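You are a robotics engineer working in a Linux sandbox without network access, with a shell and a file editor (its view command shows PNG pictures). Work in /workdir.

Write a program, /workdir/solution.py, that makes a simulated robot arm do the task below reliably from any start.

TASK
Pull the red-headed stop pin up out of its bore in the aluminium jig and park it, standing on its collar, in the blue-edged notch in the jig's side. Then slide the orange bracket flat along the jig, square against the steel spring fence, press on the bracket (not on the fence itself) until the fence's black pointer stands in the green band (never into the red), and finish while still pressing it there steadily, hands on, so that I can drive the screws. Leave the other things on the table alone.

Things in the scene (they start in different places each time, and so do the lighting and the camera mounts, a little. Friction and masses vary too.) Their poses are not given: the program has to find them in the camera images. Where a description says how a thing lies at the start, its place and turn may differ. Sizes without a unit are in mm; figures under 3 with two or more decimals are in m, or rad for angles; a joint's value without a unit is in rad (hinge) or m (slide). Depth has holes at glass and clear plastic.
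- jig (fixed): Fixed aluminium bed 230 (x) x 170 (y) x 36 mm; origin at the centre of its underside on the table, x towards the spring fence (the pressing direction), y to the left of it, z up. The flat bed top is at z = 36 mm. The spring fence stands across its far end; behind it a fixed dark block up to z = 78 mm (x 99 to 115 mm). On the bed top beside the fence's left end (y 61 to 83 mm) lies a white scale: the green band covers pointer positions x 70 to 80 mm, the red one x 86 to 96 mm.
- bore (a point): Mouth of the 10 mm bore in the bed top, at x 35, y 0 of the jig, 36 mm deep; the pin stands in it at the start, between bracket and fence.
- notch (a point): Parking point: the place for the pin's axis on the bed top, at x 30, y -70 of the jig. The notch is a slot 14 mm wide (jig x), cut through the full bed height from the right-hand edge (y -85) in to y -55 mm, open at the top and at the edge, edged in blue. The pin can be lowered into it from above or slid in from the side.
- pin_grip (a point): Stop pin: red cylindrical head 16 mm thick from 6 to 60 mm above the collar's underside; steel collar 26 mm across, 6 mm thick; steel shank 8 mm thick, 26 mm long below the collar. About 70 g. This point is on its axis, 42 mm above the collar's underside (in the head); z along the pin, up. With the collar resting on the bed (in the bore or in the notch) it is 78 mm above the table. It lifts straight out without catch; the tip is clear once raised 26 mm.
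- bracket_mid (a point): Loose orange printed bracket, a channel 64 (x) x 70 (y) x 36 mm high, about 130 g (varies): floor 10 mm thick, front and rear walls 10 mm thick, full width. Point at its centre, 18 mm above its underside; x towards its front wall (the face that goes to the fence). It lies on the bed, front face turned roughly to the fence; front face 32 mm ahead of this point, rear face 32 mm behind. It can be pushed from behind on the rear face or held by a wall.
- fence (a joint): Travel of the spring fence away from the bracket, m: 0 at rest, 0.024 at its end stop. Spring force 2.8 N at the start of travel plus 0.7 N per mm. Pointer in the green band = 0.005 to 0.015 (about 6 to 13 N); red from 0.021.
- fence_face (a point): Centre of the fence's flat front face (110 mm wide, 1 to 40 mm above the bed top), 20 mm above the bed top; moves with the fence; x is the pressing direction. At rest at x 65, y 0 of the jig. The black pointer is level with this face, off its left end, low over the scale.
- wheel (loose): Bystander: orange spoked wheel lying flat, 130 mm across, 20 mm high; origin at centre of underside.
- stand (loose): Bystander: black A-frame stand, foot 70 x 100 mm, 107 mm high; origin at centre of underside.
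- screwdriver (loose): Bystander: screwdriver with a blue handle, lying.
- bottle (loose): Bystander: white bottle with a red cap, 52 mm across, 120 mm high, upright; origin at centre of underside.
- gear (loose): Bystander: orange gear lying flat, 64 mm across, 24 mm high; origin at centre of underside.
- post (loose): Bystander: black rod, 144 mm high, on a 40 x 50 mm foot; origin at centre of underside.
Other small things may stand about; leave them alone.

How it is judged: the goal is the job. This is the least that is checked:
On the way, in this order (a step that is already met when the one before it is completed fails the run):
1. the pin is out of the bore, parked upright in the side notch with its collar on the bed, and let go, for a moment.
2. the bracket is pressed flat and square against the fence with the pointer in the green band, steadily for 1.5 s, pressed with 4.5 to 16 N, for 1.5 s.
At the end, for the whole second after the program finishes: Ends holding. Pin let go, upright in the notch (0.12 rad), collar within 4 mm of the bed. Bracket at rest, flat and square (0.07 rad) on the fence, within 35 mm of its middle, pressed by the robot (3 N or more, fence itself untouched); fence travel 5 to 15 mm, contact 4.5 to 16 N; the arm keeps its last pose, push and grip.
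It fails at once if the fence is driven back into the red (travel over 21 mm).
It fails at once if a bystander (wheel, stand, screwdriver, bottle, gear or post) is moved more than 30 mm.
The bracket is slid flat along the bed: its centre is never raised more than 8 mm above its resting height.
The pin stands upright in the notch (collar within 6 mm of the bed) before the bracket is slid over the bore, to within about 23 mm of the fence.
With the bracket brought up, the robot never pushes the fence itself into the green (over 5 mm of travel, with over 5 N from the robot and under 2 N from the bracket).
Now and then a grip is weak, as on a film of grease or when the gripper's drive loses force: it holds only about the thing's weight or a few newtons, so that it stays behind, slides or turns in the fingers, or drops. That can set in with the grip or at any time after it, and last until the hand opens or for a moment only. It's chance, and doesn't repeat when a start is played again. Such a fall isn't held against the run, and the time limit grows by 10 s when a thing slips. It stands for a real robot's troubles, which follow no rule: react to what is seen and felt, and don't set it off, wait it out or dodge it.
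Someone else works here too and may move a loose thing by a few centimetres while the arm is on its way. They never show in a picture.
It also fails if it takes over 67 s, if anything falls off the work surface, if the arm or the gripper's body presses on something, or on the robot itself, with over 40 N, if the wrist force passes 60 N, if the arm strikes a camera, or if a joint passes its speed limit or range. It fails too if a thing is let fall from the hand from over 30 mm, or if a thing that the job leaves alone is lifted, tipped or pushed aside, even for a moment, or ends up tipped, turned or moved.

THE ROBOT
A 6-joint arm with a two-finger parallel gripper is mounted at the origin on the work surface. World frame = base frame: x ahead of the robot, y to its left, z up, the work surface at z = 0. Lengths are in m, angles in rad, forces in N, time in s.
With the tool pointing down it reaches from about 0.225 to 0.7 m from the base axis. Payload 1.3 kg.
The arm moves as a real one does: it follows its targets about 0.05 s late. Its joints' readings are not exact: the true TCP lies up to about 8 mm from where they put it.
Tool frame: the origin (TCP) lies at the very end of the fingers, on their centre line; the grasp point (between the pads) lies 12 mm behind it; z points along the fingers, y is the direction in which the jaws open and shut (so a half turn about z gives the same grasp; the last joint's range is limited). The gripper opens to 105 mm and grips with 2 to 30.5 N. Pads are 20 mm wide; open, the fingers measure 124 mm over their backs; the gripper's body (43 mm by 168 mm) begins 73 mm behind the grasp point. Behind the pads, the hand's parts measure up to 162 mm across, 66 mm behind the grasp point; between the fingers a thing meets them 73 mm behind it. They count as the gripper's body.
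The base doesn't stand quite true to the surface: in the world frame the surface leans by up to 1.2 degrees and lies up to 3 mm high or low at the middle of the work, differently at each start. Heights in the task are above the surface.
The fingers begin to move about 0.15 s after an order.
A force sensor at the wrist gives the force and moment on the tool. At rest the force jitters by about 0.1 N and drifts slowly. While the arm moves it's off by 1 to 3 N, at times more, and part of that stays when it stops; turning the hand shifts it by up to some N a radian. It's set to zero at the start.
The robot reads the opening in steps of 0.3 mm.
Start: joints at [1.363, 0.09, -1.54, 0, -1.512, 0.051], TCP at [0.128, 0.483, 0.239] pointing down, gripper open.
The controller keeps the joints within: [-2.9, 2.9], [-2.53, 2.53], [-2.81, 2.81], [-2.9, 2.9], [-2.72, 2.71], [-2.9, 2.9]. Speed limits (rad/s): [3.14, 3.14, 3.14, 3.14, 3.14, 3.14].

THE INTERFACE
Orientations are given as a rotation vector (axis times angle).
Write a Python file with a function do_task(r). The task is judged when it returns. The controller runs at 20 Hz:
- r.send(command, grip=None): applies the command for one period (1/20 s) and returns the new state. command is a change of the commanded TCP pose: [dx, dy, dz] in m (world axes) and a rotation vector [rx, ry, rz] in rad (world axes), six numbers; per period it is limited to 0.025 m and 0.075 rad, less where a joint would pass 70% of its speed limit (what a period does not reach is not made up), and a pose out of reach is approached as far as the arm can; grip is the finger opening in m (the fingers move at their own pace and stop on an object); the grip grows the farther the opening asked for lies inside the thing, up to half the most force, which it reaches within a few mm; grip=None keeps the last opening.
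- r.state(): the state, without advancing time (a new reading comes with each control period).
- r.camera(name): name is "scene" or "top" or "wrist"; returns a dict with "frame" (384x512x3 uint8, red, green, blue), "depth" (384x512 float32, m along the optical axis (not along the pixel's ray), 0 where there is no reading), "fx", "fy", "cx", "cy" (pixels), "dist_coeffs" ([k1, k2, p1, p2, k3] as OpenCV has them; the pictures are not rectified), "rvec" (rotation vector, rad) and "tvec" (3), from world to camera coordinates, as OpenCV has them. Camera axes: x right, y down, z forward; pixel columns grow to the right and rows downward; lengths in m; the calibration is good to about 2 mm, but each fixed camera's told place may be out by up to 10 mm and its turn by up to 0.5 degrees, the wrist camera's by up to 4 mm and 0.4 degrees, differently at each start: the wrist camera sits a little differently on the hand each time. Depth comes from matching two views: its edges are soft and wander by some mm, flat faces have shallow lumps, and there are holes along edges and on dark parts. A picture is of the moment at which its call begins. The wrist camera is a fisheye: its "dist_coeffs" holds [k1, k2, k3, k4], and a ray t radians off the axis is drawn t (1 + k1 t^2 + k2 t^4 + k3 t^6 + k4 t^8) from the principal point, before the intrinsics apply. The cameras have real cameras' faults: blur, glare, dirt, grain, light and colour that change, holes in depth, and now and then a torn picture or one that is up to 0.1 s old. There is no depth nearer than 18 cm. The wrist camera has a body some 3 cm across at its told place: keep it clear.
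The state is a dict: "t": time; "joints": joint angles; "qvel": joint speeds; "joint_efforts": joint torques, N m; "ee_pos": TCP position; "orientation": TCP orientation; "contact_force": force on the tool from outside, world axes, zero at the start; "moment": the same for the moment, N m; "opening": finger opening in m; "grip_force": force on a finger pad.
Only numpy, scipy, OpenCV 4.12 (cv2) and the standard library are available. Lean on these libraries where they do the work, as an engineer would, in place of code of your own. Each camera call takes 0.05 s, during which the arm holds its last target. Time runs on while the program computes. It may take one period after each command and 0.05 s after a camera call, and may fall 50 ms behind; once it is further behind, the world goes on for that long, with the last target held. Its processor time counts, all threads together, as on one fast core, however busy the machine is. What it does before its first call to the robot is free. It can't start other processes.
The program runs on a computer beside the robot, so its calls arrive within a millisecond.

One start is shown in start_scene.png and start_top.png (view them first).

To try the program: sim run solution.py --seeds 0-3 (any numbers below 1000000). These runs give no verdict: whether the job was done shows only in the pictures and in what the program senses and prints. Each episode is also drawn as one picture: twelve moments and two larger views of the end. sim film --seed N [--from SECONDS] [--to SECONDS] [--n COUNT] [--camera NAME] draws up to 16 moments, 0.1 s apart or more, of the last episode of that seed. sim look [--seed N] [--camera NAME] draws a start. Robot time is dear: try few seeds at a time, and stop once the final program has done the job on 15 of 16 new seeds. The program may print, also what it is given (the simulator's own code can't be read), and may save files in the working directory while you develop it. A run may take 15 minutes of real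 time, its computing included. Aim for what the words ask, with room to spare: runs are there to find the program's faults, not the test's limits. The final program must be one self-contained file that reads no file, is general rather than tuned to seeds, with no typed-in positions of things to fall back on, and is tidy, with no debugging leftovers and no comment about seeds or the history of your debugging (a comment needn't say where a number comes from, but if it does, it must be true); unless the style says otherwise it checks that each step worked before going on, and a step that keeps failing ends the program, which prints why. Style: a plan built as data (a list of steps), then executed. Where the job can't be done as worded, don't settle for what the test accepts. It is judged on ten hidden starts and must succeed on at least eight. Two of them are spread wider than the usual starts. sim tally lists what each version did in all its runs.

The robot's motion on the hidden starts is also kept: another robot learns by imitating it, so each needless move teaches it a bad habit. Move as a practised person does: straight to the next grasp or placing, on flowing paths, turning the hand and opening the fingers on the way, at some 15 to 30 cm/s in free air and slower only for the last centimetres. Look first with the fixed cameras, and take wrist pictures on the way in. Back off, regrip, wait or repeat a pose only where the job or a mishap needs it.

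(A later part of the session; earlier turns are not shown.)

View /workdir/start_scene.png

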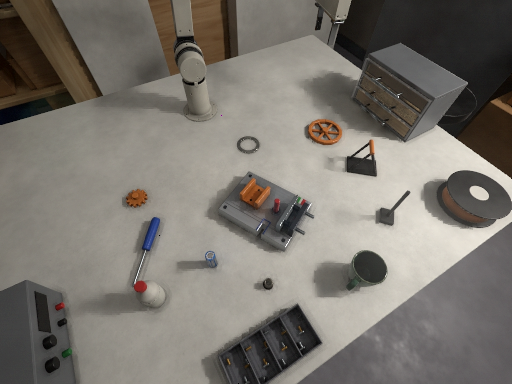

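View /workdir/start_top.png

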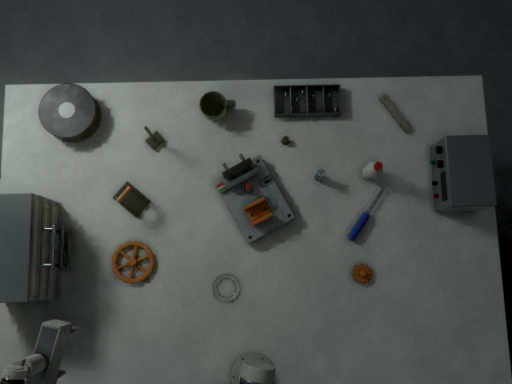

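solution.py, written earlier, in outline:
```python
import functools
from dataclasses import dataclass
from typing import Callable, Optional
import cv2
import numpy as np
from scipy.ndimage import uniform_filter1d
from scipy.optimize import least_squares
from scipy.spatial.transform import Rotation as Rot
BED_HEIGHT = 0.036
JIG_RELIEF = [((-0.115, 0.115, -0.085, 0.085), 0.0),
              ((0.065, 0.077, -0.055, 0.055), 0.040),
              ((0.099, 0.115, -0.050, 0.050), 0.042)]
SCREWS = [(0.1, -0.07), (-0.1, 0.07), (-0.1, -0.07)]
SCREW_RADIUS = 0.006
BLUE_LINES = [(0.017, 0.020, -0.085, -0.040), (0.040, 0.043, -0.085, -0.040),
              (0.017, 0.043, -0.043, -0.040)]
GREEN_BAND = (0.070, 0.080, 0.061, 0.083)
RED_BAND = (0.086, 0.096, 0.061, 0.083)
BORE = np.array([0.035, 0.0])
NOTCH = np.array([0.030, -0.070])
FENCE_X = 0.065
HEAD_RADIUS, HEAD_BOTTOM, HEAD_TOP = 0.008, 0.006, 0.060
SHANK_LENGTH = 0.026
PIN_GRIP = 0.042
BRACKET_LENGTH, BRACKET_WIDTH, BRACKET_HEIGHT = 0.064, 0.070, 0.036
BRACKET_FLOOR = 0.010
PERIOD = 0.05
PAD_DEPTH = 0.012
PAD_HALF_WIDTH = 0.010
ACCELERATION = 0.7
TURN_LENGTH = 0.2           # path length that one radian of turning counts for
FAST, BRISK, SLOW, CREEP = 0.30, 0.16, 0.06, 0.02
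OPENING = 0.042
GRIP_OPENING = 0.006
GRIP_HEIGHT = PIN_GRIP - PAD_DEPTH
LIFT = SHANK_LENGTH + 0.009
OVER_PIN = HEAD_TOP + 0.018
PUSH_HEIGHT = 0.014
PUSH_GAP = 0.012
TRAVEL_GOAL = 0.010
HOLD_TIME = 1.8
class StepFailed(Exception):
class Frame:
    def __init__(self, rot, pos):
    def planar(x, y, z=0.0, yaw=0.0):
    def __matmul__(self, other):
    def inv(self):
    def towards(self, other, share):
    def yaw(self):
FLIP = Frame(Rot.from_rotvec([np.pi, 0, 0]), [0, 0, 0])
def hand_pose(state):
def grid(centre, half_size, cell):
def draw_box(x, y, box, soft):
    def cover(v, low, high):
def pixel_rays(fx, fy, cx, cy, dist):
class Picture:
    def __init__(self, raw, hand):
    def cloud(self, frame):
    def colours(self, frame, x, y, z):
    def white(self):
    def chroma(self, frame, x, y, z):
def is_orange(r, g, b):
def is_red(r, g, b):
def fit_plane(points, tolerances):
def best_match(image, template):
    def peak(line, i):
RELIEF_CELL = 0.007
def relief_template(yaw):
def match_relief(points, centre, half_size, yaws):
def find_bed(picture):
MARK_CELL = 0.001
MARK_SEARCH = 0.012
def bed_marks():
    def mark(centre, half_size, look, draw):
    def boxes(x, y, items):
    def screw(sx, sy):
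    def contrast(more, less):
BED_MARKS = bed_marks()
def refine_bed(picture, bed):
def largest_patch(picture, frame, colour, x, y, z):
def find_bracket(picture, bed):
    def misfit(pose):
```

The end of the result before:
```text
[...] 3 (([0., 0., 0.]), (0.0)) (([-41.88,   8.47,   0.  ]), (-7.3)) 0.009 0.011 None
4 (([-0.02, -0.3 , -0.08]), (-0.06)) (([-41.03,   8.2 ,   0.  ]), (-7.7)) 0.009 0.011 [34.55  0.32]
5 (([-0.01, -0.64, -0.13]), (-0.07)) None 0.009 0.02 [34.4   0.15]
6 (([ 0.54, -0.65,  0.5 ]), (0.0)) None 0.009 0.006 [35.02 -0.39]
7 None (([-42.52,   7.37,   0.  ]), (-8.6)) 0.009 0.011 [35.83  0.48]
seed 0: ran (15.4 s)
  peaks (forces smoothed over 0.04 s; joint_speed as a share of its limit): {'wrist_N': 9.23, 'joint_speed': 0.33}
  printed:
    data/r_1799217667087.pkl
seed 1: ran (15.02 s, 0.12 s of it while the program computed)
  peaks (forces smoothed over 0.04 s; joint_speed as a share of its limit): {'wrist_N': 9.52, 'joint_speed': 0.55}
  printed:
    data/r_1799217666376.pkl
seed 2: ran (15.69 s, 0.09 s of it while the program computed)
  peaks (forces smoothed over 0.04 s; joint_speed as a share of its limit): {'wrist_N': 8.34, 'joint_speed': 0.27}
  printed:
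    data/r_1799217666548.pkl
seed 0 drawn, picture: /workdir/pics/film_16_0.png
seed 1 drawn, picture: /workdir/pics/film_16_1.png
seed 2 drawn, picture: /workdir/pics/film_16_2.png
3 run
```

View /workdir/pics/film_16_0.png

```bash
cd /workdir; cat > dev/an.py <<'E'
import sys,glob,pickle,time;sys.path.insert(0,'.')
from solution import *
np.set_printoptions(suppress=True,precision=1,linewidth=220,floatmode='fixed')
def load(f):
    d=pickle.load(open(f,'rb'));d['bed']=Frame(Rot.from_rotvec(d['bed'][0]),d['bed'][1]);return d
if __name__=='__main__':
    d=load(sys.argv[1]);bed=d['bed'];t0,t1=map(float,sys.argv[2:4])
    cmd=hand_pose(d['pics'][0][1]).pos;pics={round(s['t'],2):(s,c) for n,s,c in d['pics'] if n=='wrist'};ref=None
    for c,g,s in d['log']:
        cmd=cmd+c[:3];h=bed.inv()@hand_pose(s);ex=''
        if round(s['t'],2) in pics:
            p=Picture(pics[round(s['t'],2)][1],hand_pose(s));j=refine_bed(p,bed);b=find_bracket(p,bed)
            if j: e=bed.inv()@j;ex+=' bed %s %.2f'%(e.pos*1e3,np.degrees(e.yaw))
            if b: ex+=' br %s %.1f rel %s'%(b.pos[:2]*1e3,np.degrees(b.yaw),(h.inv()@b).pos[:2]*1e3)
            if s['opening']<.02:
                if ref is None: ref=head_bearings(p);ex+=' ref %s'%(ref*1e3)
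                q=pin_shift(p,ref);ex+=' shift %s'%(q and np.array(q)*1e3)
            q=find_standing_pin(p,bed,NOTCH)
            if q is not None: ex+=' pin %s'%(q*1e3)
        if t0<=s['t']<=t1: print('%.2f'%s['t'],h.pos*1e3,'%.1f'%np.degrees(h.yaw),'e',(bed.inv()@cmd-h.pos)*1e3,'F',bed.rot.inv().apply(s['contact_force']),'o %.1f g %.1f'%(s['opening']*1e3,s['grip_force']),ex)
E
python dev/an.py data/r_1799217667087.pkl 0 16
```

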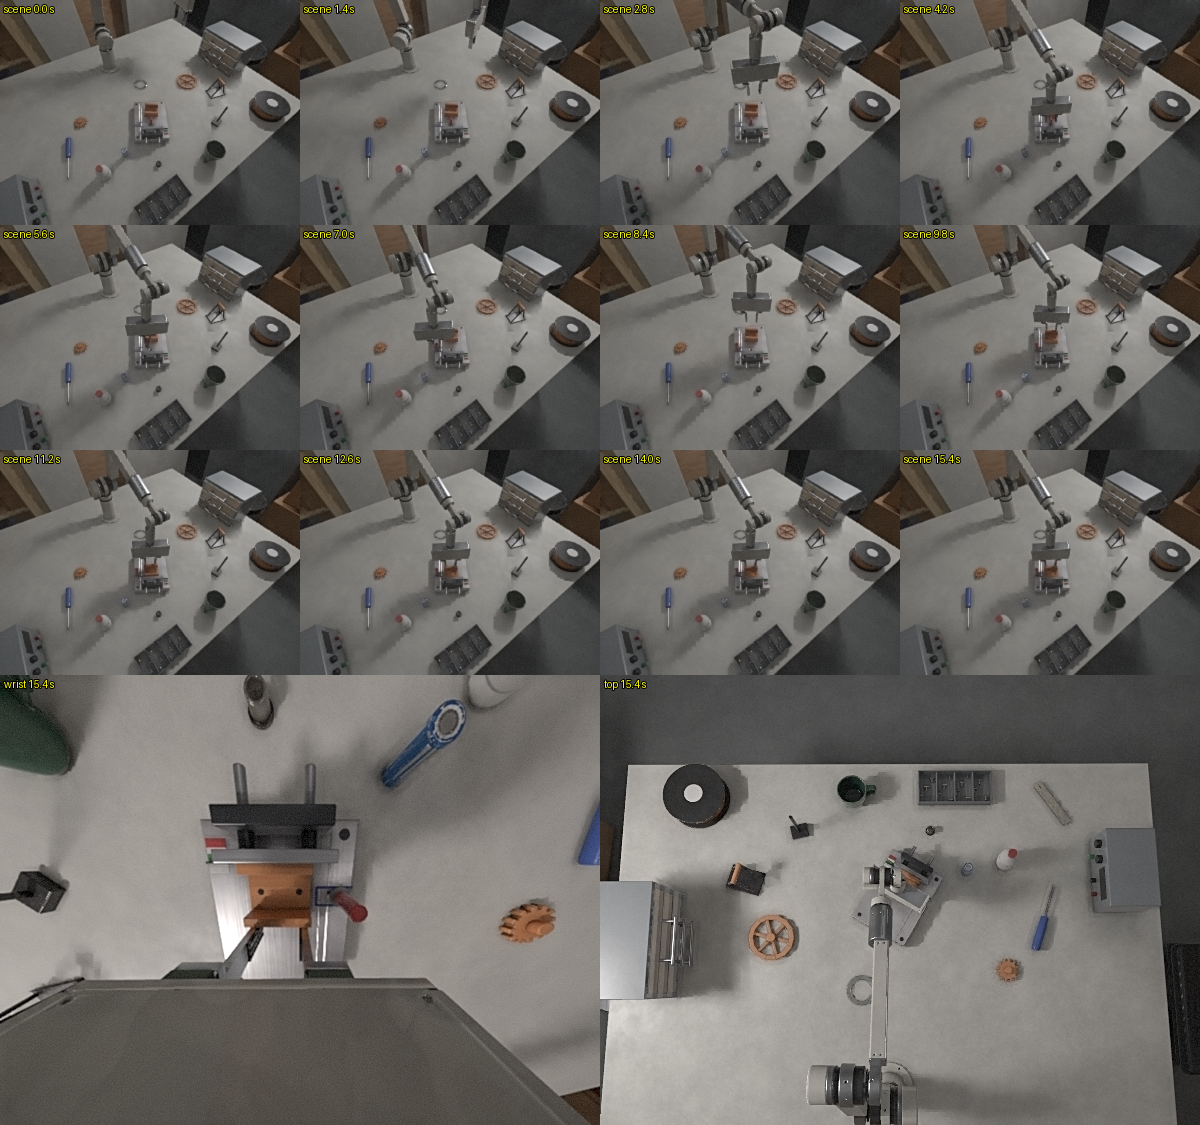

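```text
0.10 [-607.0  236.5  187.9] 105.6 e [ 1.1 -0.4 -0.0] F [ 0.0 -0.1  0.0] o 105.2 g 0.0 
0.15 [-606.5  236.5  187.9] 105.4 e [ 3.2 -1.3 -0.0] F [-0.7  0.4  0.1] o 105.2 g 0.0 
0.20 [-604.2  235.8  187.8] 105.0 e [ 4.6 -1.9  0.1] F [-1.5  0.3 -0.2] o 105.2 g 0.0 
0.25 [-600.5  234.4  187.8] 104.5 e [ 4.6 -1.9  0.0] F [-0.1  0.3 -0.4] o 100.1 g 0.0 
0.30 [-596.5  233.0  187.9] 103.8 e [ 4.3 -1.8 -0.1] F [-0.4 -0.3  0.3] o 91.1 g 0.0 
0.35 [-592.2  231.6  188.1] 103.1 e [ 5.1 -2.2 -0.4] F [-0.8  1.2  0.6] o 80.4 g 0.0 
0.40 [-586.8  229.8  188.3] 102.2 e [ 6.9 -3.0 -0.6] F [-0.9  0.0  0.6] o 69.1 g 0.0 
0.45 [-579.5  227.2  188.3] 101.0 e [ 8.9 -3.8 -0.8] F [-0.2  0.6  0.6] o 57.8 g 0.0 
0.50 [-570.0  223.9  188.3] 99.5 e [10.0 -4.1 -0.8] F [0.0 0.3 0.3] o 47.9 g 0.0 
0.55 [-559.2  220.0  188.2] 97.8 e [10.8 -4.4 -0.9] F [-0.1  0.7 -1.3] o 44.0 g 0.0 
0.60 [-547.4  215.8  188.2] 95.9 e [11.3 -4.6 -1.0] F [-0.0 -0.3 -0.1] o 42.9 g 0.0 
0.65 [-535.1  211.3  188.1] 93.9 e [11.4 -4.6 -1.0] F [-0.1  1.2  0.1] o 42.3 g 0.0 
0.70 [-522.5  206.8  188.1] 91.9 e [11.3 -4.5 -1.1] F [ 0.3 -0.2 -0.1] o 42.0 g 0.0 
0.75 [-510.0  202.4  188.0] 89.8 e [11.2 -4.6 -1.2] F [ 0.3 -1.2  0.7] o 42.0 g 0.0 
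0.80 [-497.5  198.0  187.9] 87.8 e [11.1 -4.6 -1.2] F [ 0.9  0.3 -0.8] o 42.0 g 0.0 
0.85 [-485.0  193.7  187.8] 85.8 e [11.1 -4.8 -1.2] F [ 2.5 -0.4  0.1] o 42.0 g 0.0 
0.90 [-472.5  189.4  187.7] 83.8 e [11.1 -4.9 -1.3] F [ 1.7 -0.4 -0.4] o 42.0 g 0.0 
0.95 [-460.1  185.1  187.6] 81.7 e [11.1 -5.1 -1.3] F [ 2.0 -0.5 -0.8] o 42.0 g 0.0 
1.00 [-447.6  180.6  187.5] 79.7 e [11.1 -5.1 -1.3] F [ 2.2  0.5 -0.9] o 42.0 g 0.0 
1.05 [-435.1  176.2  187.4] 77.7 e [11.1 -5.0 -1.3] F [2.4 0.5 0.0] o 42.0 g 0.0 
1.10 [-422.7  171.7  187.3] 75.7 e [11.1 -5.0 -1.4] F [ 2.7  0.3 -0.5] o 42.0 g 0.0 
1.15 [-410.2  167.2  187.2] 73.6 e [11.1 -5.0 -1.4] F [ 3.3  0.5 -0.2] o 42.0 g 0.0 
1.20 [-397.7  162.7  187.1] 71.6 e [11.1 -5.0 -1.4] F [ 3.4  1.5 -0.6] o 42.0 g 0.0 
1.25 [-385.3  158.3  187.0] 69.6 e [11.1 -5.0 -1.5] F [ 2.9 -0.1  0.1] o 42.0 g 0.0 
1.30 [-372.8  153.8  186.9] 67.6 e [11.1 -5.0 -1.5] F [ 2.4 -0.7 -0.3] o 42.0 g 0.0 
1.35 [-360.3  149.3  186.8] 65.5 e [11.1 -4.9 -1.5] F [ 2.7  0.4 -1.6] o 42.0 g 0.0 
1.40 [-347.9  144.8  186.7] 63.5 e [11.1 -4.9 -1.5] F [ 3.0  1.3 -0.6] o 42.0 g 0.0 
1.45 [-335.4  140.3  186.6] 61.5 e [11.1 -4.8 -1.5] F [ 4.4 -1.1 -0.3] o 42.0 g 0.0 
1.50 [-323.0  135.6  186.6] 59.5 e [11.2 -4.6 -1.7] F [ 3.8  1.1 -0.2] o 42.0 g 0.0 
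1.55 [-310.8  130.5  186.7] 57.4 e [11.4 -4.0 -1.9] F [ 3.8  0.4 -0.1] o 42.0 g 0.0 
1.60 [-298.7  125.2  186.6] 55.4 e [11.8 -3.0 -2.0] F [4.0 0.5 0.1] o 42.0 g 0.0 
1.65 [-286.6  120.1  186.3] 53.4 e [12.1 -2.5 -1.8] F [4.5 0.4 0.5] o 42.0 g 0.0 
1.70 [-274.3  115.5  186.1] 51.4 e [12.3 -2.3 -1.7] F [ 4.6 -0.7 -0.2] o 42.0 g 0.0 
1.75 [-261.9  111.0  186.1] 49.3 e [12.4 -2.2 -1.8] F [ 4.3 -0.0 -0.7] o 42.0 g 0.0 
1.80 [-249.5  106.6  186.0] 47.3 e [12.4 -2.2 -1.8] F [ 4.3 -0.9 -0.5] o 42.0 g 0.0 
1.85 [-237.2  102.1  185.9] 45.3 e [12.5 -2.3 -1.9] F [ 6.0 -0.8 -0.6] o 42.0 g 0.0 
1.90 [-224.8   97.7  185.9] 43.3 e [12.6 -2.3 -2.0] F [ 6.0 -1.1 -0.1] o 42.0 g 0.0 
1.95 [-212.4   93.3  185.8] 41.2 e [12.7 -2.3 -2.0] F [ 6.6 -0.4 -0.7] o 42.0 g 0.0 
2.00 [-200.0   88.8  185.7] 39.2 e [12.7 -2.3 -2.1] F [ 5.6 -1.5 -0.0] o 42.0 g 0.0 
2.05 [-187.6   84.4  185.6] 37.2 e [12.8 -2.4 -2.1] F [ 6.9 -0.7  0.1] o 42.0 g 0.0 
2.10 [-175.2   80.0  185.6] 35.2 e [12.9 -2.4 -2.2] F [ 5.6 -1.8  0.6] o 42.0 g 0.0 
2.15 [-162.8   75.6  185.5] 33.1 e [12.9 -2.4 -2.2] F [ 5.0 -1.5 -0.5] o 42.0 g 0.0 
2.20 [-150.4   71.1  185.4] 31.1 e [13.0 -2.4 -2.3] F [ 5.1 -2.8  0.0] o 42.0 g 0.0 
2.25 [-138.0   66.7  185.4] 29.1 e [13.1 -2.5 -2.4] F [ 6.6 -2.0  0.8] o 42.0 g 0.0 
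2.30 [-125.6   62.3  185.3] 27.1 e [13.1 -2.5 -2.4] F [ 5.7 -1.4  0.6] o 42.0 g 0.0 
2.35 [-113.2   57.9  185.3] 25.0 e [13.2 -2.5 -2.5] F [ 6.6 -2.4 -0.6] o 42.0 g 0.0 
2.40 [-100.8   53.5  185.2] 23.0 e [13.2 -2.6 -2.6] F [ 6.6 -2.7 -0.9] o 42.0 g 0.0 
2.45 [-88.3  49.1 185.2] 21.0 e [13.2 -2.7 -2.7] F [ 6.0 -2.1 -0.5] o 42.0 g 0.0 
2.50 [-74.9  44.6 185.2] 18.8 e [18.5 -4.9 -2.9] F [ 4.9 -2.8 -0.7] o 42.0 g 0.0  bed [ 0.2 -0.2 -0.3] -0.09 br [-42.3   8.1] -7.4 rel [ 21.0 -43.3]
2.60 [-53.6  37.0 184.6] 15.3 e [13.5 -4.7 -1.3] F [ 4.7 -3.0 -0.9] o 42.0 g 0.0 
2.65 [-42.1  31.8 185.4] 13.0 e [11.5 -4.8 -1.3] F [ 7.7 -3.3 -0.0] o 42.0 g 0.0 
2.70 [-30.4  25.9 186.3] 10.6 e [14.7 -6.1 -3.9] F [ 5.7 -2.6 -0.6] o 42.0 g 0.0  bed [ 0.1  0.2 -0.1] -0.04 br [-42.5   8.1] -6.2 rel [-14.4 -14.1]
2.80 [-13.8  17.4 184.0] 7.4 e [11.0 -3.6 -6.8] F [ 5.8 -3.0 -0.2] o 42.0 g 0.0 
2.85 [ -4.4  13.8 180.5] 5.7 e [ 8.7 -3.4 -8.1] F [ 8.5 -4.9  1.1] o 42.0 g 0.0 
2.90 [  4.4  10.0 174.8] 4.1 e [  9.6  -3.6 -12.6] F [ 7.6 -4.6  1.6] o 42.0 g 0.0  bed [0.3 0.2 0.0] -0.19 br [-41.7   8.4] -6.8 rel [-46.6   1.9]
3.00 [ 15.0   5.2 161.5] 2.3 e [  6.6  -1.6 -11.8] F [ 6.4 -5.3  2.1] o 42.0 g 0.0 
3.05 [ 21.0   4.1 153.6] 1.4 e [  4.2  -1.9 -12.5] F [ 7.8 -5.4  0.1] o 42.0 g 0.0 
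3.10 [ 26.3   3.1 144.8] 0.8 e [  2.8  -2.2 -16.9] F [ 7.5 -3.5  1.4] o 42.0 g 0.0  bed [-0.4  0.2  0.0] 0.28 br [-40.7  14.8] -7.1 rel [-68.0  12.2]
3.20 [ 30.1   1.5 128.3] 0.2 e [  1.6  -1.2 -13.3] F [ 6.6 -5.3  1.3] o 42.0 g 0.0 
3.25 [ 32.7   1.8 120.2] 0.1 e [  0.0  -1.6 -13.1] F [ 7.8 -4.8  0.7] o 42.0 g 0.0 
3.30 [ 33.9   1.6 110.8] -0.0 e [ -0.1  -1.5 -15.0] F [ 7.4 -5.1  0.1] o 42.0 g 0.0  bed [-0.0 -0.0 -0.0] -0.00 br [-40.4  14.5] -7.6 rel [-75.2  12.5]
3.40 [34.0  1.1 96.0] -0.1 e [  0.6  -1.0 -11.5] F [ 6.6 -5.4  1.7] o 42.0 g 0.0 
3.45 [35.5  1.8 89.0] -0.1 e [ -0.5  -1.6 -11.4] F [ 7.0 -4.7  1.1] o 42.0 g 0.0 
3.50 [35.8  1.7 81.0] -0.1 e [ -0.7  -1.5 -12.1] F [ 7.3 -4.1 -0.3] o 42.0 g 0.0  bed [ 0.0 -0.2 -0.1] 0.00
3.60 [35.0  1.0 69.3] -0.1 e [ 0.1 -0.9 -8.0] F [ 6.6 -5.1 -0.1] o 42.0 g 0.0 
3.65 [35.9  1.4 64.5] -0.1 e [-0.8 -1.3 -8.3] F [ 7.0 -4.8 -0.2] o 42.0 g 0.0 
3.70 [35.7  1.2 58.9] -0.1 e [-0.7 -1.1 -7.7] F [ 7.3 -5.0  0.2] o 42.0 g 0.0 
3.75 [35.5  0.9 53.3] -0.1 e [-0.5 -0.9 -7.1] F [ 7.0 -4.7 -0.5] o 42.0 g 0.0 
3.80 [35.4  0.7 48.0] -0.1 e [-0.3 -0.7 -6.7] F [ 7.6 -5.0  0.4] o 42.0 g 0.0 
3.85 [35.3  0.6 42.7] -0.1 e [-0.2 -0.5 -6.1] F [ 7.5 -4.8  0.3] o 42.0 g 0.0 
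3.90 [35.1  0.3 37.8] -0.1 e [-0.1 -0.3 -4.8] F [ 7.5 -5.0 -0.8] o 42.0 g 0.0 
3.95 [34.8  0.1 33.9] -0.1 e [ 0.2 -0.1 -3.0] F [ 6.8 -4.6 -0.7] o 42.0 g 0.0 
4.00 [34.6 -0.1 31.5] -0.1 e [ 0.4  0.1 -1.3] F [ 6.4 -4.7 -0.5] o 42.0 g 0.0 
4.05 [34.7 -0.1 30.7] -0.1 e [ 0.3  0.1 -0.7] F [ 6.9 -4.5 -0.3] o 42.0 g 0.0 
4.10 [34.9  0.1 30.8] -0.1 e [ 0.1 -0.1 -0.8] F [ 7.1 -4.5  0.2] o 42.0 g 0.0 
4.15 [34.8  0.0 30.7] -0.1 e [ 0.2 -0.0 -0.7] F [ 6.8 -4.5 -0.0] o 42.0 g 0.0 
4.20 [34.8  0.0 30.7] -0.1 e [ 0.2 -0.0 -0.7] F [ 7.0 -4.5  0.1] o 42.0 g 0.0 
4.25 [34.9  0.1 30.7] -0.1 e [ 0.1 -0.0 -0.7] F [ 7.1 -4.4  0.2] o 36.9 g 0.0 
4.30 [34.8  0.0 30.7] -0.1 e [ 0.2 -0.0 -0.7] F [ 7.1 -4.5 -0.0] o 27.9 g 0.0 
4.35 [34.8  0.0 30.7] -0.1 e [ 0.2 -0.0 -0.7] F [ 7.1 -4.6 -0.1] o 17.2 g 0.0 
4.40 [34.8  0.1 30.7] -0.1 e [ 0.2 -0.0 -0.7] F [ 6.8 -4.5 -0.3] o 15.5 g 15.2 
4.45 [34.8  0.1 30.7] -0.1 e [ 0.2 -0.0 -0.7] F [ 7.0 -4.6 -0.4] o 15.5 g 15.2 
4.50 [34.8  0.1 30.7] -0.1 e [ 0.2 -0.1 -0.7] F [ 7.2 -4.6 -0.2] o 15.5 g 15.2 
4.55 [34.8  0.2 30.7] -0.1 e [ 0.2 -0.2 -0.7] F [ 7.1 -4.5 -0.1] o 15.5 g 15.2 
4.60 [34.7  0.3 30.7] -0.0 e [ 0.3 -0.3 -0.7] F [ 7.1 -4.5 -0.2] o 15.5 g 15.2 
4.65 [34.7  0.4 30.7] -0.0 e [ 0.3 -0.4 -0.7] F [ 7.1 -4.6 -0.2] o 15.5 g 15.2 
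4.70 [34.6  0.4 30.7] -0.0 e [ 0.4 -0.4 -0.7] F [ 6.9 -4.7 -0.1] o 15.5 g 15.2 
4.75 [34.6  0.5 30.7] -0.0 e [ 0.4 -0.5 -0.7] F [ 7.1 -4.9  0.0] o 15.5 g 15.2 
4.80 [34.6  0.5 30.7] -0.0 e [ 0.4 -0.6 -0.7] F [ 7.1 -4.7 -0.3] o 15.5 g 15.2 
4.85 [34.6  0.5 30.7] -0.0 e [ 0.4 -0.6 -0.7] F [ 7.1 -4.9 -0.2] o 15.5 g 15.2  ref [372.0 604.0] shift [0.0 0.0]
4.95 [34.6  0.5 30.7] -0.0 e [ 0.4 -0.6 -0.4] F [ 7.0 -4.7 -0.2] o 15.5 g 15.2 
5.00 [34.6  0.5 30.7] -0.0 e [ 0.4 -0.6  0.7] F [ 6.9 -4.7 -0.1] o 15.5 g 15.2 
5.05 [34.1  0.2 30.7] -0.0 e [ 0.9 -0.3  3.2] F [ 7.4 -4.7 -0.2] o 15.5 g 15.2 
5.10 [33.1 -0.3 31.7] -0.0 e [1.9 0.2 8.7] F [ 8.8 -3.9 -3.3] o 15.5 g 15.3  shift [0.3 1.3]
5.20 [33.3  0.0 39.9] 0.0 e [ 1.7 -0.1  7.9] F [ 8.7 -5.2 -2.6] o 15.5 g 15.2 
5.25 [33.2  0.1 45.6] 0.0 e [ 1.8 -0.1  7.2] F [ 8.9 -5.9 -1.0] o 15.5 g 15.2 
5.30 [33.5  0.3 52.3] 0.0 e [ 1.5 -0.8  7.2] F [ 8.6 -4.5 -1.7] o 15.5 g 15.2  bed [ 0.3 -0.3 -0.1] -0.10 shift [ 0.2 -1.0]
5.40 [34.4  0.9 62.2] 0.1 e [ 0.4 -4.0  1.5] F [ 7.0 -3.7 -1.3] o 15.5 g 15.2 
5.45 [34.2 -0.8 65.0] 0.2 e [ 0.3 -5.8 -0.3] F [ 6.6 -4.6 -0.6] o 15.5 g 15.2 
5.50 [35.3 -4.2 67.9] 0.3 e [ -1.4 -10.9  -2.9] F [ 7.3 -3.8 -0.1] o 15.5 g 15.2  bed [ 0.4 -0.3 -0.0] -0.12 shift [ 0.9 -2.3]
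5.60 [ 34.4 -15.5  68.5] 0.2 e [ -1.3 -11.0  -3.5] F [ 6.9 -2.6 -0.1] o 15.5 g 15.2 
5.65 [ 33.5 -24.4  67.7] 0.2 e [ -1.0 -10.0  -2.7] F [ 6.7 -5.0 -0.1] o 15.5 g 15.2 
5.70 [ 32.5 -34.5  67.0] 0.2 e [ -0.8 -11.9  -2.0] F [ 7.5 -4.2 -0.4] o 15.5 g 15.2  bed [ 0.7 -0.8  0.3] -0.11 shift [ 0.7 -1.3] pin [ 14.5 -33.8]
5.80 [ 31.3 -49.2  66.6] -0.0 e [-0.4 -8.0 -1.7] F [ 7.6 -2.9 -0.6] o 15.5 g 15.2 
5.85 [ 31.0 -56.4  66.7] 0.0 e [-0.5 -6.2 -2.1] F [ 7.5 -5.2 -0.8] o 15.5 g 15.2 
5.90 [ 30.7 -62.9  66.1] -0.0 e [-0.5 -4.8 -4.0] F [ 7.6 -6.1  0.5] o 15.5 g 15.2  shift [ 0.8 -0.7]
6.00 [ 30.3 -68.7  63.2] -0.1 e [-0.2 -1.0 -5.6] F [ 7.3 -4.0 -0.0] o 15.5 g 15.2 
6.05 [ 30.7 -69.3  61.1] -0.0 e [-0.7 -0.7 -6.7] F [ 7.1 -4.9 -0.7] o 15.5 g 15.2 
6.10 [ 30.9 -69.4  58.6] -0.0 e [-0.9 -0.6 -8.7] F [ 6.9 -4.1 -0.1] o 15.5 g 15.2  shift [ 1.5 -2.0] pin [ 17.4 -65.9]
6.20 [ 30.5 -69.6  52.7] -0.0 e [-0.5 -0.5 -7.4] F [ 7.2 -4.8  0.2] o 15.5 g 15.2 
6.25 [ 30.9 -69.5  49.4] -0.0 e [-0.9 -0.5 -7.1] F [ 7.0 -5.1 -0.4] o 15.5 g 15.2 
6.30 [ 30.8 -69.7  45.4] -0.0 e [-0.8 -0.4 -7.4] F [ 6.8 -5.4 -0.2] o 15.5 g 15.2  shift [ 1.7 -1.3] pin [ 24.4 -68.2]
6.40 [ 29.8 -70.1  38.8] -0.1 e [ 0.2  0.1 -3.8] F [ 7.0 -5.0 -0.7] o 15.5 g 15.2 
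6.45 [ 30.1 -70.1  36.8] -0.1 e [-0.1 -0.0 -2.9] F [ 7.1 -4.6 -0.9] o 15.5 g 15.2 
6.50 [ 30.1 -70.1  35.2] -0.1 e [-0.1  0.0 -2.8] F [ 6.8 -5.0 -0.7] o 15.5 g 15.2  shift [ 1.3 -1.0] pin [ 28.9 -70.4]
6.60 [ 30.1 -70.2  33.4] -0.1 e [-0.1  0.1 -2.5] F [ 7.1 -5.0 -0.4] o 15.5 g 15.2 
6.65 [ 30.3 -70.0  32.5] -0.1 e [-0.3 -0.1 -2.6] F [ 7.4 -4.7 -0.7] o 15.5 g 15.2 
6.70 [ 30.2 -69.9  31.5] -0.1 e [-0.2 -0.2 -2.4] F [ 7.4 -4.3 -0.5] o 15.5 g 15.2  shift [ 1.3 -1.0] pin [ 31.0 -70.8]
6.80 [ 30.5 -69.6  31.3] -0.0 e [-0.5 -0.5 -2.3] F [ 6.5 -5.1  3.6] o 15.5 g 15.3 
6.85 [ 30.5 -69.5  31.3] -0.0 e [-0.5 -0.5 -2.3] F [ 6.8 -5.1  3.5] o 15.5 g 15.3 
6.90 [ 30.5 -69.5  31.3] -0.0 e [-0.5 -0.6 -2.3] F [ 6.6 -5.4  3.7] o 15.5 g 15.3 
6.95 [ 30.5 -69.5  31.3] -0.0 e [-0.5 -0.6 -2.3] F [ 6.6 -5.2  3.6] o 15.5 g 15.3 
7.00 [ 30.2 -69.3  30.8] -0.0 e [-0.2 -0.7 -1.8] F [ 6.8 -4.4 -0.2] o 20.6 g 0.0 
7.05 [ 29.8 -69.4  30.2] -0.0 e [ 0.2 -0.7 -1.2] F [ 7.1 -4.9 -0.1] o 29.6 g 0.0 
7.10 [ 29.6 -69.4  29.9] 0.0 e [ 0.4 -0.7 -0.9] F [ 6.8 -4.5 -0.0] o 37.5 g 0.0 
7.15 [ 29.6 -69.4  29.7] 0.0 e [ 0.4 -0.7 -0.7] F [ 6.8 -4.6 -0.0] o 40.3 g 0.0 
7.20 [ 29.6 -69.4  29.7] 0.0 e [ 0.4 -0.7 -0.7] F [ 6.9 -4.5 -0.1] o 41.5 g 0.0 
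7.25 [ 29.6 -69.4  29.7] 0.0 e [ 0.4 -0.7 -0.4] F [ 6.9 -4.6 -0.1] o 41.7 g 0.0 
7.30 [ 29.5 -69.4  29.7] 0.0 e [ 0.5 -0.7  0.7] F [ 7.0 -4.5 -0.0] o 42.0 g 0.0 
7.35 [ 29.0 -69.6  29.8] 0.0 e [ 1.0 -0.5  3.2] F [ 7.5 -4.4  0.4] o 42.0 g 0.0 
7.40 [ 27.3 -70.2  29.9] 0.0 e [2.7 0.2 7.4] F [ 7.1 -4.7 -0.2] o 42.0 g 0.0 
7.45 [ 25.9 -70.7  32.4] 0.0 e [ 4.1  0.6 11.0] F [ 6.7 -4.6 -1.4] o 42.0 g 0.0 
7.50 [ 25.8 -70.6  38.4] 0.0 e [ 4.2  0.5 12.4] F [ 6.8 -4.5 -0.6] o 42.0 g 0.0 
7.55 [ 26.6 -70.1  46.9] 0.0 e [ 3.4  0.0 11.8] F [ 7.4 -4.1 -0.6] o 42.0 g 0.0 
7.60 [ 27.6 -69.5  56.3] 0.1 e [ 2.2 -0.4 10.3] F [ 7.4 -4.4 -0.5] o 42.0 g 0.0 
7.65 [ 28.0 -69.1  65.1] 0.1 e [ 0.9 -0.1  8.8] F [ 7.2 -5.4  0.1] o 42.0 g 0.0 
7.70 [ 27.6 -68.5  72.8] -0.0 e [-0.5  0.7  6.9] F [ 7.2 -4.6 -0.4] o 42.0 g 0.0 
7.75 [ 26.2 -67.2  79.2] -0.2 e [-1.9  1.4  4.8] F [ 7.1 -5.1  0.7] o 42.0 g 0.0 
7.80 [ 23.9 -64.9  84.5] -0.4 e [-3.6  2.0  2.6] F [ 7.1 -4.7 -0.2] o 42.0 g 0.0 
7.85 [ 21.3 -61.3  89.4] -0.7 e [-6.2  2.3 -0.5] F [ 8.3 -4.6  0.9] o 42.0 g 0.0 
7.90 [ 16.1 -56.7  92.1] -1.1 e [-11.5   5.4  -2.5] F [ 8.4 -4.9  1.2] o 42.0 g 0.0  pin [ 30.9 -69.8]
8.00 [  2.7 -47.5  92.8] -1.8 e [-11.8   6.5  -3.4] F [ 8.8 -7.2  0.5] o 42.0 g 0.0 
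8.05 [ -8.0 -40.1  92.0] -2.5 e [-12.0   7.1  -2.8] F [ 6.9 -4.9 -0.9] o 42.0 g 0.0 
8.10 [-20.8 -30.9  91.3] -3.3 e [-16.6  10.8  -2.4] F [ 8.6 -5.9  0.5] o 42.0 g 0.0  pin [ 30.0 -70.2]
8.20 [-41.4 -15.9  91.3] -4.1 e [-12.5   8.0  -2.6] F [ 8.7 -6.9  0.7] o 42.0 g 0.0 
8.25 [-52.9  -7.1  91.1] -4.9 e [-10.4   6.2  -2.8] F [ 7.4 -5.4  0.0] o 42.0 g 0.0 
8.30 [-64.0   1.3  90.5] -5.5 e [-10.7   6.2  -4.6] F [ 8.1 -5.3  0.5] o 42.0 g 0.0  pin [ 30.1 -69.1]
8.40 [-77.0  11.2  87.8] -6.0 e [-6.1  2.4 -7.1] F [ 8.3 -6.2  1.7] o 42.0 g 0.0 
8.45 [-82.0  15.6  84.2] -6.5 e [-5.2  1.1 -8.4] F [ 6.4 -5.4  0.9] o 42.0 g 0.0 
8.50 [-86.6  19.3  78.5] -6.7 e [ -4.8   0.6 -12.2] F [ 7.2 -4.8  0.5] o 42.0 g 0.0  bed [0.3 0.4 0.0] 0.13 br [-42.4   8.8] -8.7 rel [44.6 -5.6] pin [ 29.6 -68.7]
8.60 [-91.7  22.2  68.9] -7.0 e [ -2.0  -1.7 -12.5] F [ 7.9 -5.8  1.1] o 42.0 g 0.0 
8.65 [-92.2  23.0  62.8] -7.4 e [ -2.3  -3.0 -12.1] F [ 7.9 -6.4 -0.4] o 42.0 g 0.0 
8.70 [-93.3  22.2  55.6] -7.7 e [ -1.6  -3.0 -12.6] F [ 7.4 -6.2  0.8] o 42.0 g 0.0  br [-42.2   7.8] -7.2 rel [52.0 -7.8] pin [ 29.7 -68.9]
8.80 [-95.0  20.6  44.8] -7.9 e [-0.2 -2.5 -9.3] F [ 7.4 -5.1  0.6] o 42.0 g 0.0 
8.85 [-94.6  20.7  39.7] -7.9 e [-0.8 -3.5 -9.2] F [ 6.7 -5.2 -0.2] o 42.0 g 0.0 
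8.90 [-94.9  19.8  33.4] -7.7 e [ -0.6  -3.4 -10.4] F [ 7.5 -6.1  0.3] o 42.0 g 0.0  br [-41.8   7.5] -7.8 rel [54.1 -5.2] pin [ 28.7 -67.9]
9.00 [-96.4  17.6  23.1] -7.6 e [ 0.8 -1.7 -6.0] F [ 7.1 -6.1  1.0] o 42.0 g 0.0 
9.05 [-95.8  17.4  19.3] -7.6 e [ 0.4 -1.9 -4.4] F [ 7.0 -6.2 -0.2] o 42.0 g 0.0 
9.10 [-96.1  16.6  16.4] -7.6 e [ 0.7 -1.3 -2.3] F [ 6.8 -5.8 -0.6] o 42.0 g 0.0  br [-41.8   7.6] -8.0 rel [55.0 -1.8] pin [ 28.9 -68.3]
9.20 [-95.9  16.1  15.0] -7.7 e [ 0.5 -0.9 -1.0] F [ 7.4 -5.5  0.2] o 42.0 g 0.0 
9.25 [-95.8  15.9  15.0] -7.7 e [ 0.5 -0.8 -1.0] F [ 7.1 -5.5  0.2] o 42.0 g 0.0 
9.30 [-95.7  15.8  15.0] -7.7 e [ 0.6 -0.7 -1.0] F [ 7.3 -5.5  0.3] o 42.0 g 0.0 
9.35 [-95.5  15.6  15.0] -7.8 e [ 1.5 -0.6 -1.0] F [ 7.5 -5.0  0.4] o 42.0 g 0.0 
9.40 [-95.2  14.8  14.2] -7.8 e [ 3.3 -0.1 -0.2] F [ 6.5 -5.8  0.2] o 42.0 g 0.0 
9.45 [-93.3  14.0  13.6] -7.8 e [ 5.8 -0.0  0.4] F [ 6.4 -5.5  0.1] o 42.0 g 0.0  br [-41.8   7.6] -7.9 rel [51.9  0.7] pin [ 29.2 -68.3]
9.55 [-87.5  13.6  13.9] -7.9 e [ 4.4 -0.3  0.1] F [ 6.6 -5.4 -0.3] o 42.0 g 0.0 
9.60 [-83.9  13.3  14.3] -7.9 e [ 3.8 -0.4 -0.3] F [ 8.0 -5.6  0.9] o 42.0 g 0.0 
9.65 [-80.2  12.9  14.5] -7.8 e [ 4.5 -0.7 -0.5] F [ 7.2 -5.9  0.1] o 42.0 g 0.2  pin [ 29.8 -68.5]
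9.75 [-74.7  12.3  14.8] -7.7 e [ 3.3 -0.9 -0.8] F [ 6.2 -5.8  0.1] o 42.0 g 0.2 
9.80 [-71.7  11.7  14.8] -7.4 e [ 3.1 -0.9 -0.8] F [ 7.0 -5.3  0.0] o 42.0 g 0.1 
9.85 [-68.4  11.0  14.9] -7.1 e [ 3.7 -1.2 -0.9] F [ 6.8 -5.3  0.4] o 42.0 g 0.1  pin [ 30.7 -68.6]
9.95 [-63.7  10.0  15.1] -6.5 e [ 2.7 -1.2 -1.1] F [ 6.0 -5.3  0.4] o 42.0 g 0.2 
10.00 [-61.2   9.3  15.1] -5.9 e [ 2.6 -1.2 -1.1] F [ 6.6 -5.0 -0.6] o 42.0 g 0.1 
10.05 [-58.3   8.5  15.1] -5.4 e [ 3.4 -1.4 -1.1] F [ 6.1 -4.5 -0.4] o 42.0 g 0.1  pin [ 31.2 -69.7]
10.15 [-54.0   7.4  15.2] -4.7 e [ 2.8 -1.3 -1.2] F [ 6.1 -4.3  0.2] o 42.0 g 0.2 
10.20 [-51.4   6.7  15.2] -4.1 e [ 2.7 -1.3 -1.2] F [ 6.5 -5.0 -0.6] o 42.0 g 0.1 
10.25 [-48.5   5.9  15.2] -3.5 e [ 3.5 -1.5 -1.2] F [ 5.9 -5.2 -0.0] o 42.0 g 0.1  br [-7.5  3.8] -7.5 rel [41.0  0.4] pin [ 31.1 -70.2]
10.35 [-44.2   4.8  15.3] -2.8 e [ 2.8 -1.4 -1.3] F [ 6.3 -5.3  0.2] o 42.0 g 0.2 
10.40 [-41.6   4.1  15.3] -2.3 e [ 2.7 -1.3 -1.3] F [ 6.5 -4.6  0.1] o 42.0 g 0.1 
10.45 [-38.7   3.3  15.3] -1.7 e [ 3.4 -1.5 -1.3] F [ 6.1 -4.3 -0.5] o 42.0 g 0.1  pin [ 30.8 -70.3]
10.55 [-34.4   2.2  15.3] -1.1 e [ 2.5 -1.1 -1.3] F [ 6.3 -4.7  0.7] o 42.0 g 0.2 
10.60 [-32.1   1.7  15.3] -0.7 e [ 2.3 -1.0 -1.3] F [ 7.5 -4.8  0.2] o 42.0 g 0.1 
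10.65 [-29.6   1.3  15.3] -0.5 e [ 2.7 -0.9 -1.3] F [ 7.3 -4.9  0.5] o 42.0 g 0.1  pin [ 30.6 -70.2]
10.75 [-26.2   0.9  15.3] -0.2 e [ 1.8 -0.7 -1.3] F [ 6.2 -5.0  0.7] o 42.0 g 0.2 
10.80 [-24.5   0.8  15.3] -0.1 e [ 1.6 -0.7 -1.3] F [ 6.8 -5.3  0.2] o 42.0 g 0.1 
10.85 [-22.8   0.7  15.3] -0.0 e [ 1.9 -0.7 -1.3] F [ 6.6 -5.0 -0.0] o 42.0 g 0.1  br [17.4  0.3] -2.7 rel [40.2 -0.4] pin [ 30.6 -70.1]
10.95 [-20.6   0.7  15.2] -0.0 e [ 1.3 -0.7 -1.2] F [ 6.7 -4.6  0.0] o 42.0 g 0.2 
11.00 [-19.5   0.7  15.2] 0.0 e [ 1.2 -0.7 -1.2] F [ 7.2 -4.6 -0.6] o 42.0 g 0.1 
11.05 [-18.3   0.7  15.2] 0.0 e [ 1.5 -0.7 -1.2] F [ 7.1 -4.4 -0.1] o 42.0 g 0.1  br [22.6  0.3] -2.8 rel [40.8 -0.4] pin [ 30.8 -70.1]
11.15 [-16.5   0.7  15.2] 0.0 e [ 1.3 -0.7 -1.2] F [ 6.3 -5.0 -0.2] o 42.0 g 0.2 
11.20 [-15.5   0.7  15.2] 0.0 e [ 1.3 -0.7 -1.2] F [ 6.4 -4.8 -0.6] o 42.0 g 0.1 
11.25 [-14.3   0.7  15.2] 0.0 e [ 1.6 -0.7 -1.2] F [ 6.6 -4.9 -0.2] o 42.0 g 0.1  br [26.5  0.2] -2.8 rel [40.8 -0.4] pin [ 30.8 -70.0]
11.35 [-12.5   0.7  15.2] 0.0 e [ 1.3 -0.7 -1.2] F [ 6.1 -4.9 -0.1] o 42.0 g 0.1 
11.40 [-11.5   0.6  15.2] 0.0 e [ 1.2 -0.6 -1.2] F [ 6.9 -5.0 -0.2] o 42.0 g 0.1 
11.45 [-10.3   0.6  15.2] 0.0 e [ 1.5 -0.6 -1.2] F [ 6.8 -4.9 -0.6] o 42.0 g 0.1  br [30.3  0.3] -2.9 rel [40.6 -0.3] pin [ 30.9 -69.9]
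11.55 [-8.5  0.7 15.2] -0.0 e [ 1.2 -0.7 -1.2] F [ 6.5 -4.5  0.1] o 42.0 g 0.1 
11.60 [-7.5  0.7 15.3] 0.0 e [ 1.2 -0.7 -1.3] F [ 6.7 -4.8 -0.1] o 42.0 g 0.1 
11.65 [-6.3  0.7 15.3] 0.0 e [ 1.5 -0.7 -1.3] F [ 6.8 -4.6  0.4] o 42.0 g 0.1  pin [ 30.9 -69.6]
11.75 [-5.5  0.8 15.2] -0.0 e [ 2.3 -0.8 -1.2] F [ 2.8 -5.1  3.1] o 42.0 g 2.2 
11.80 [-4.6  0.8 15.2] -0.0 e [ 2.4 -0.8 -1.2] F [ 2.0 -4.8  3.5] o 42.0 g 2.7 
11.85 [-3.6  0.8 15.2] -0.0 e [ 2.8 -0.8 -1.2] F [ 1.1 -5.2  4.1] o 42.0 g 3.1  pin [ 30.9 -69.3]
11.95 [-2.1  0.8 15.2] -0.0 e [ 2.6 -0.8 -1.2] F [ 0.7 -4.7  4.5] o 42.0 g 3.5 
12.00 [-1.5  0.8 15.2] -0.0 e [ 2.4 -0.8 -1.2] F [ 0.2 -5.2  4.7] o 42.0 g 3.7 
12.05 [-1.1  0.8 15.2] -0.0 e [ 2.1 -0.8 -1.2] F [-0.3 -5.3  4.9] o 42.0 g 3.8  pin [ 31.2 -70.2]
12.15 [-0.9  0.8 15.2] -0.0 e [ 1.9 -0.8 -1.2] F [-0.2 -5.2  5.1] o 42.0 g 3.8 
12.20 [-0.9  0.8 15.2] -0.0 e [ 1.9 -0.8 -1.2] F [-0.2 -5.1  5.2] o 42.0 g 3.8 
12.25 [-0.9  0.8 15.2] -0.0 e [ 1.9 -0.8 -1.2] F [-0.2 -5.1  5.1] o 42.0 g 3.8 
12.30 [-0.9  0.8 15.2] -0.0 e [ 1.9 -0.8 -1.2] F [-0.4 -5.2  5.0] o 42.0 g 3.8 
12.35 [-0.9  0.8 15.2] -0.0 e [ 1.9 -0.8 -1.2] F [-0.1 -5.2  5.0] o 42.0 g 3.8 
12.40 [-0.9  0.8 15.2] -0.0 e [ 1.9 -0.8 -1.2] F [-0.3 -5.2  5.2] o 42.0 g 3.8 
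12.45 [-0.9  0.8 15.2] -0.0 e [ 1.9 -0.8 -1.2] F [-0.3 -5.3  5.2] o 42.0 g 3.8  pin [ 31.1 -68.9]
12.55 [-0.9  0.8 15.2] -0.0 e [ 1.9 -0.8 -1.2] F [-0.2 -5.2  5.2] o 42.0 g 3.8 
12.60 [-0.9  0.8 15.2] -0.0 e [ 1.9 -0.8 -1.2] F [-0.0 -5.2  5.1] o 42.0 g 3.8 
12.65 [-0.9  0.8 15.2] -0.0 e [ 1.9 -0.8 -1.2] F [-0.2 -5.2  5.2] o 42.0 g 3.8 
12.70 [-0.9  0.8 15.2] -0.0 e [ 1.9 -0.8 -1.2] F [-0.2 -5.1  5.1] o 42.0 g 3.8 
12.75 [-0.9  0.8 15.2] -0.0 e [ 1.9 -0.8 -1.2] F [-0.3 -5.3  5.2] o 42.0 g 3.8 
12.80 [-0.9  0.8 15.2] -0.0 e [ 1.9 -0.8 -1.2] F [-0.3 -5.1  5.2] o 42.0 g 3.8 
12.85 [-0.9  0.8 15.2] -0.0 e [ 1.9 -0.8 -1.2] F [-0.3 -5.2  5.1] o 42.0 g 3.8  pin [ 31.2 -70.2]
12.95 [-0.9  0.8 15.2] -0.0 e [ 1.9 -0.8 -1.2] F [-0.4 -5.2  5.0] o 42.0 g 3.8 
13.00 [-0.9  0.8 15.2] -0.0 e [ 1.9 -0.8 -1.2] F [-0.2 -5.2  5.1] o 42.0 g 3.8 
13.05 [-0.9  0.8 15.2] -0.0 e [ 1.9 -0.8 -1.2] F [-0.2 -5.2  5.1] o 42.0 g 3.8 
13.10 [-0.9  0.8 15.2] -0.0 e [ 1.9 -0.8 -1.2] F [-0.2 -5.2  5.0] o 42.0 g 3.8 
13.15 [-0.9  0.8 15.2] -0.0 e [ 1.9 -0.8 -1.2] F [-0.1 -5.2  5.1] o 42.0 g 3.8 
13.20 [-0.9  0.8 15.2] -0.0 e [ 1.9 -0.8 -1.2] F [-0.2 -5.1  5.2] o 42.0 g 3.8 
13.25 [-0.9  0.8 15.2] -0.0 e [ 1.9 -0.8 -1.2] F [-0.2 -5.2  5.2] o 42.0 g 3.8  pin [ 31.2 -70.2]
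13.35 [-0.9  0.8 15.2] -0.0 e [ 1.9 -0.8 -1.2] F [-0.2 -5.2  5.2] o 42.0 g 3.8 
13.40 [-0.9  0.8 15.2] -0.0 e [ 1.9 -0.8 -1.2] F [-0.3 -5.2  5.1] o 42.0 g 3.8 
13.45 [-0.9  0.8 15.2] -0.0 e [ 1.9 -0.8 -1.2] F [-0.4 -5.2  5.2] o 42.0 g 3.8 
13.50 [-0.9  0.8 15.2] -0.0 e [ 1.9 -0.8 -1.2] F [-0.2 -5.2  5.1] o 42.0 g 3.8 
13.55 [-0.9  0.8 15.2] -0.0 e [ 1.9 -0.8 -1.2] F [-0.2 -5.2  5.1] o 42.0 g 3.8 
13.60 [-0.9  0.8 15.2] -0.0 e [ 1.9 -0.8 -1.2] F [-0.3 -5.3  5.2] o 42.0 g 3.8 
13.65 [-0.9  0.8 15.2] -0.0 e [ 1.9 -0.8 -1.2] F [-0.3 -5.1  5.1] o 42.0 g 3.8  pin [ 31.2 -70.2]
13.75 [-0.9  0.8 15.2] -0.0 e [ 1.9 -0.8 -1.2] F [-0.4 -5.3  5.2] o 42.0 g 3.8 
13.80 [-0.9  0.8 15.2] -0.0 e [ 1.9 -0.8 -1.2] F [-0.3 -5.3  5.1] o 42.0 g 3.8 
13.85 [-0.9  0.8 15.2] -0.0 e [ 1.9 -0.8 -1.2] F [-0.2 -5.2  5.1] o 42.0 g 3.8 
13.90 [-0.9  0.8 15.2] -0.0 e [ 1.9 -0.8 -1.2] F [-0.3 -5.2  5.2] o 42.0 g 3.8 
13.95 [-0.9  0.8 15.2] -0.0 e [ 1.9 -0.8 -1.2] F [-0.4 -5.2  5.1] o 42.0 g 3.8 
14.00 [-0.9  0.8 15.2] -0.0 e [ 1.9 -0.8 -1.2] F [-0.2 -5.1  5.1] o 42.0 g 3.8 
14.05 [-0.9  0.8 15.2] -0.0 e [ 1.9 -0.8 -1.2] F [-0.4 -5.2  5.1] o 42.0 g 3.8  pin [ 31.2 -70.4]
```

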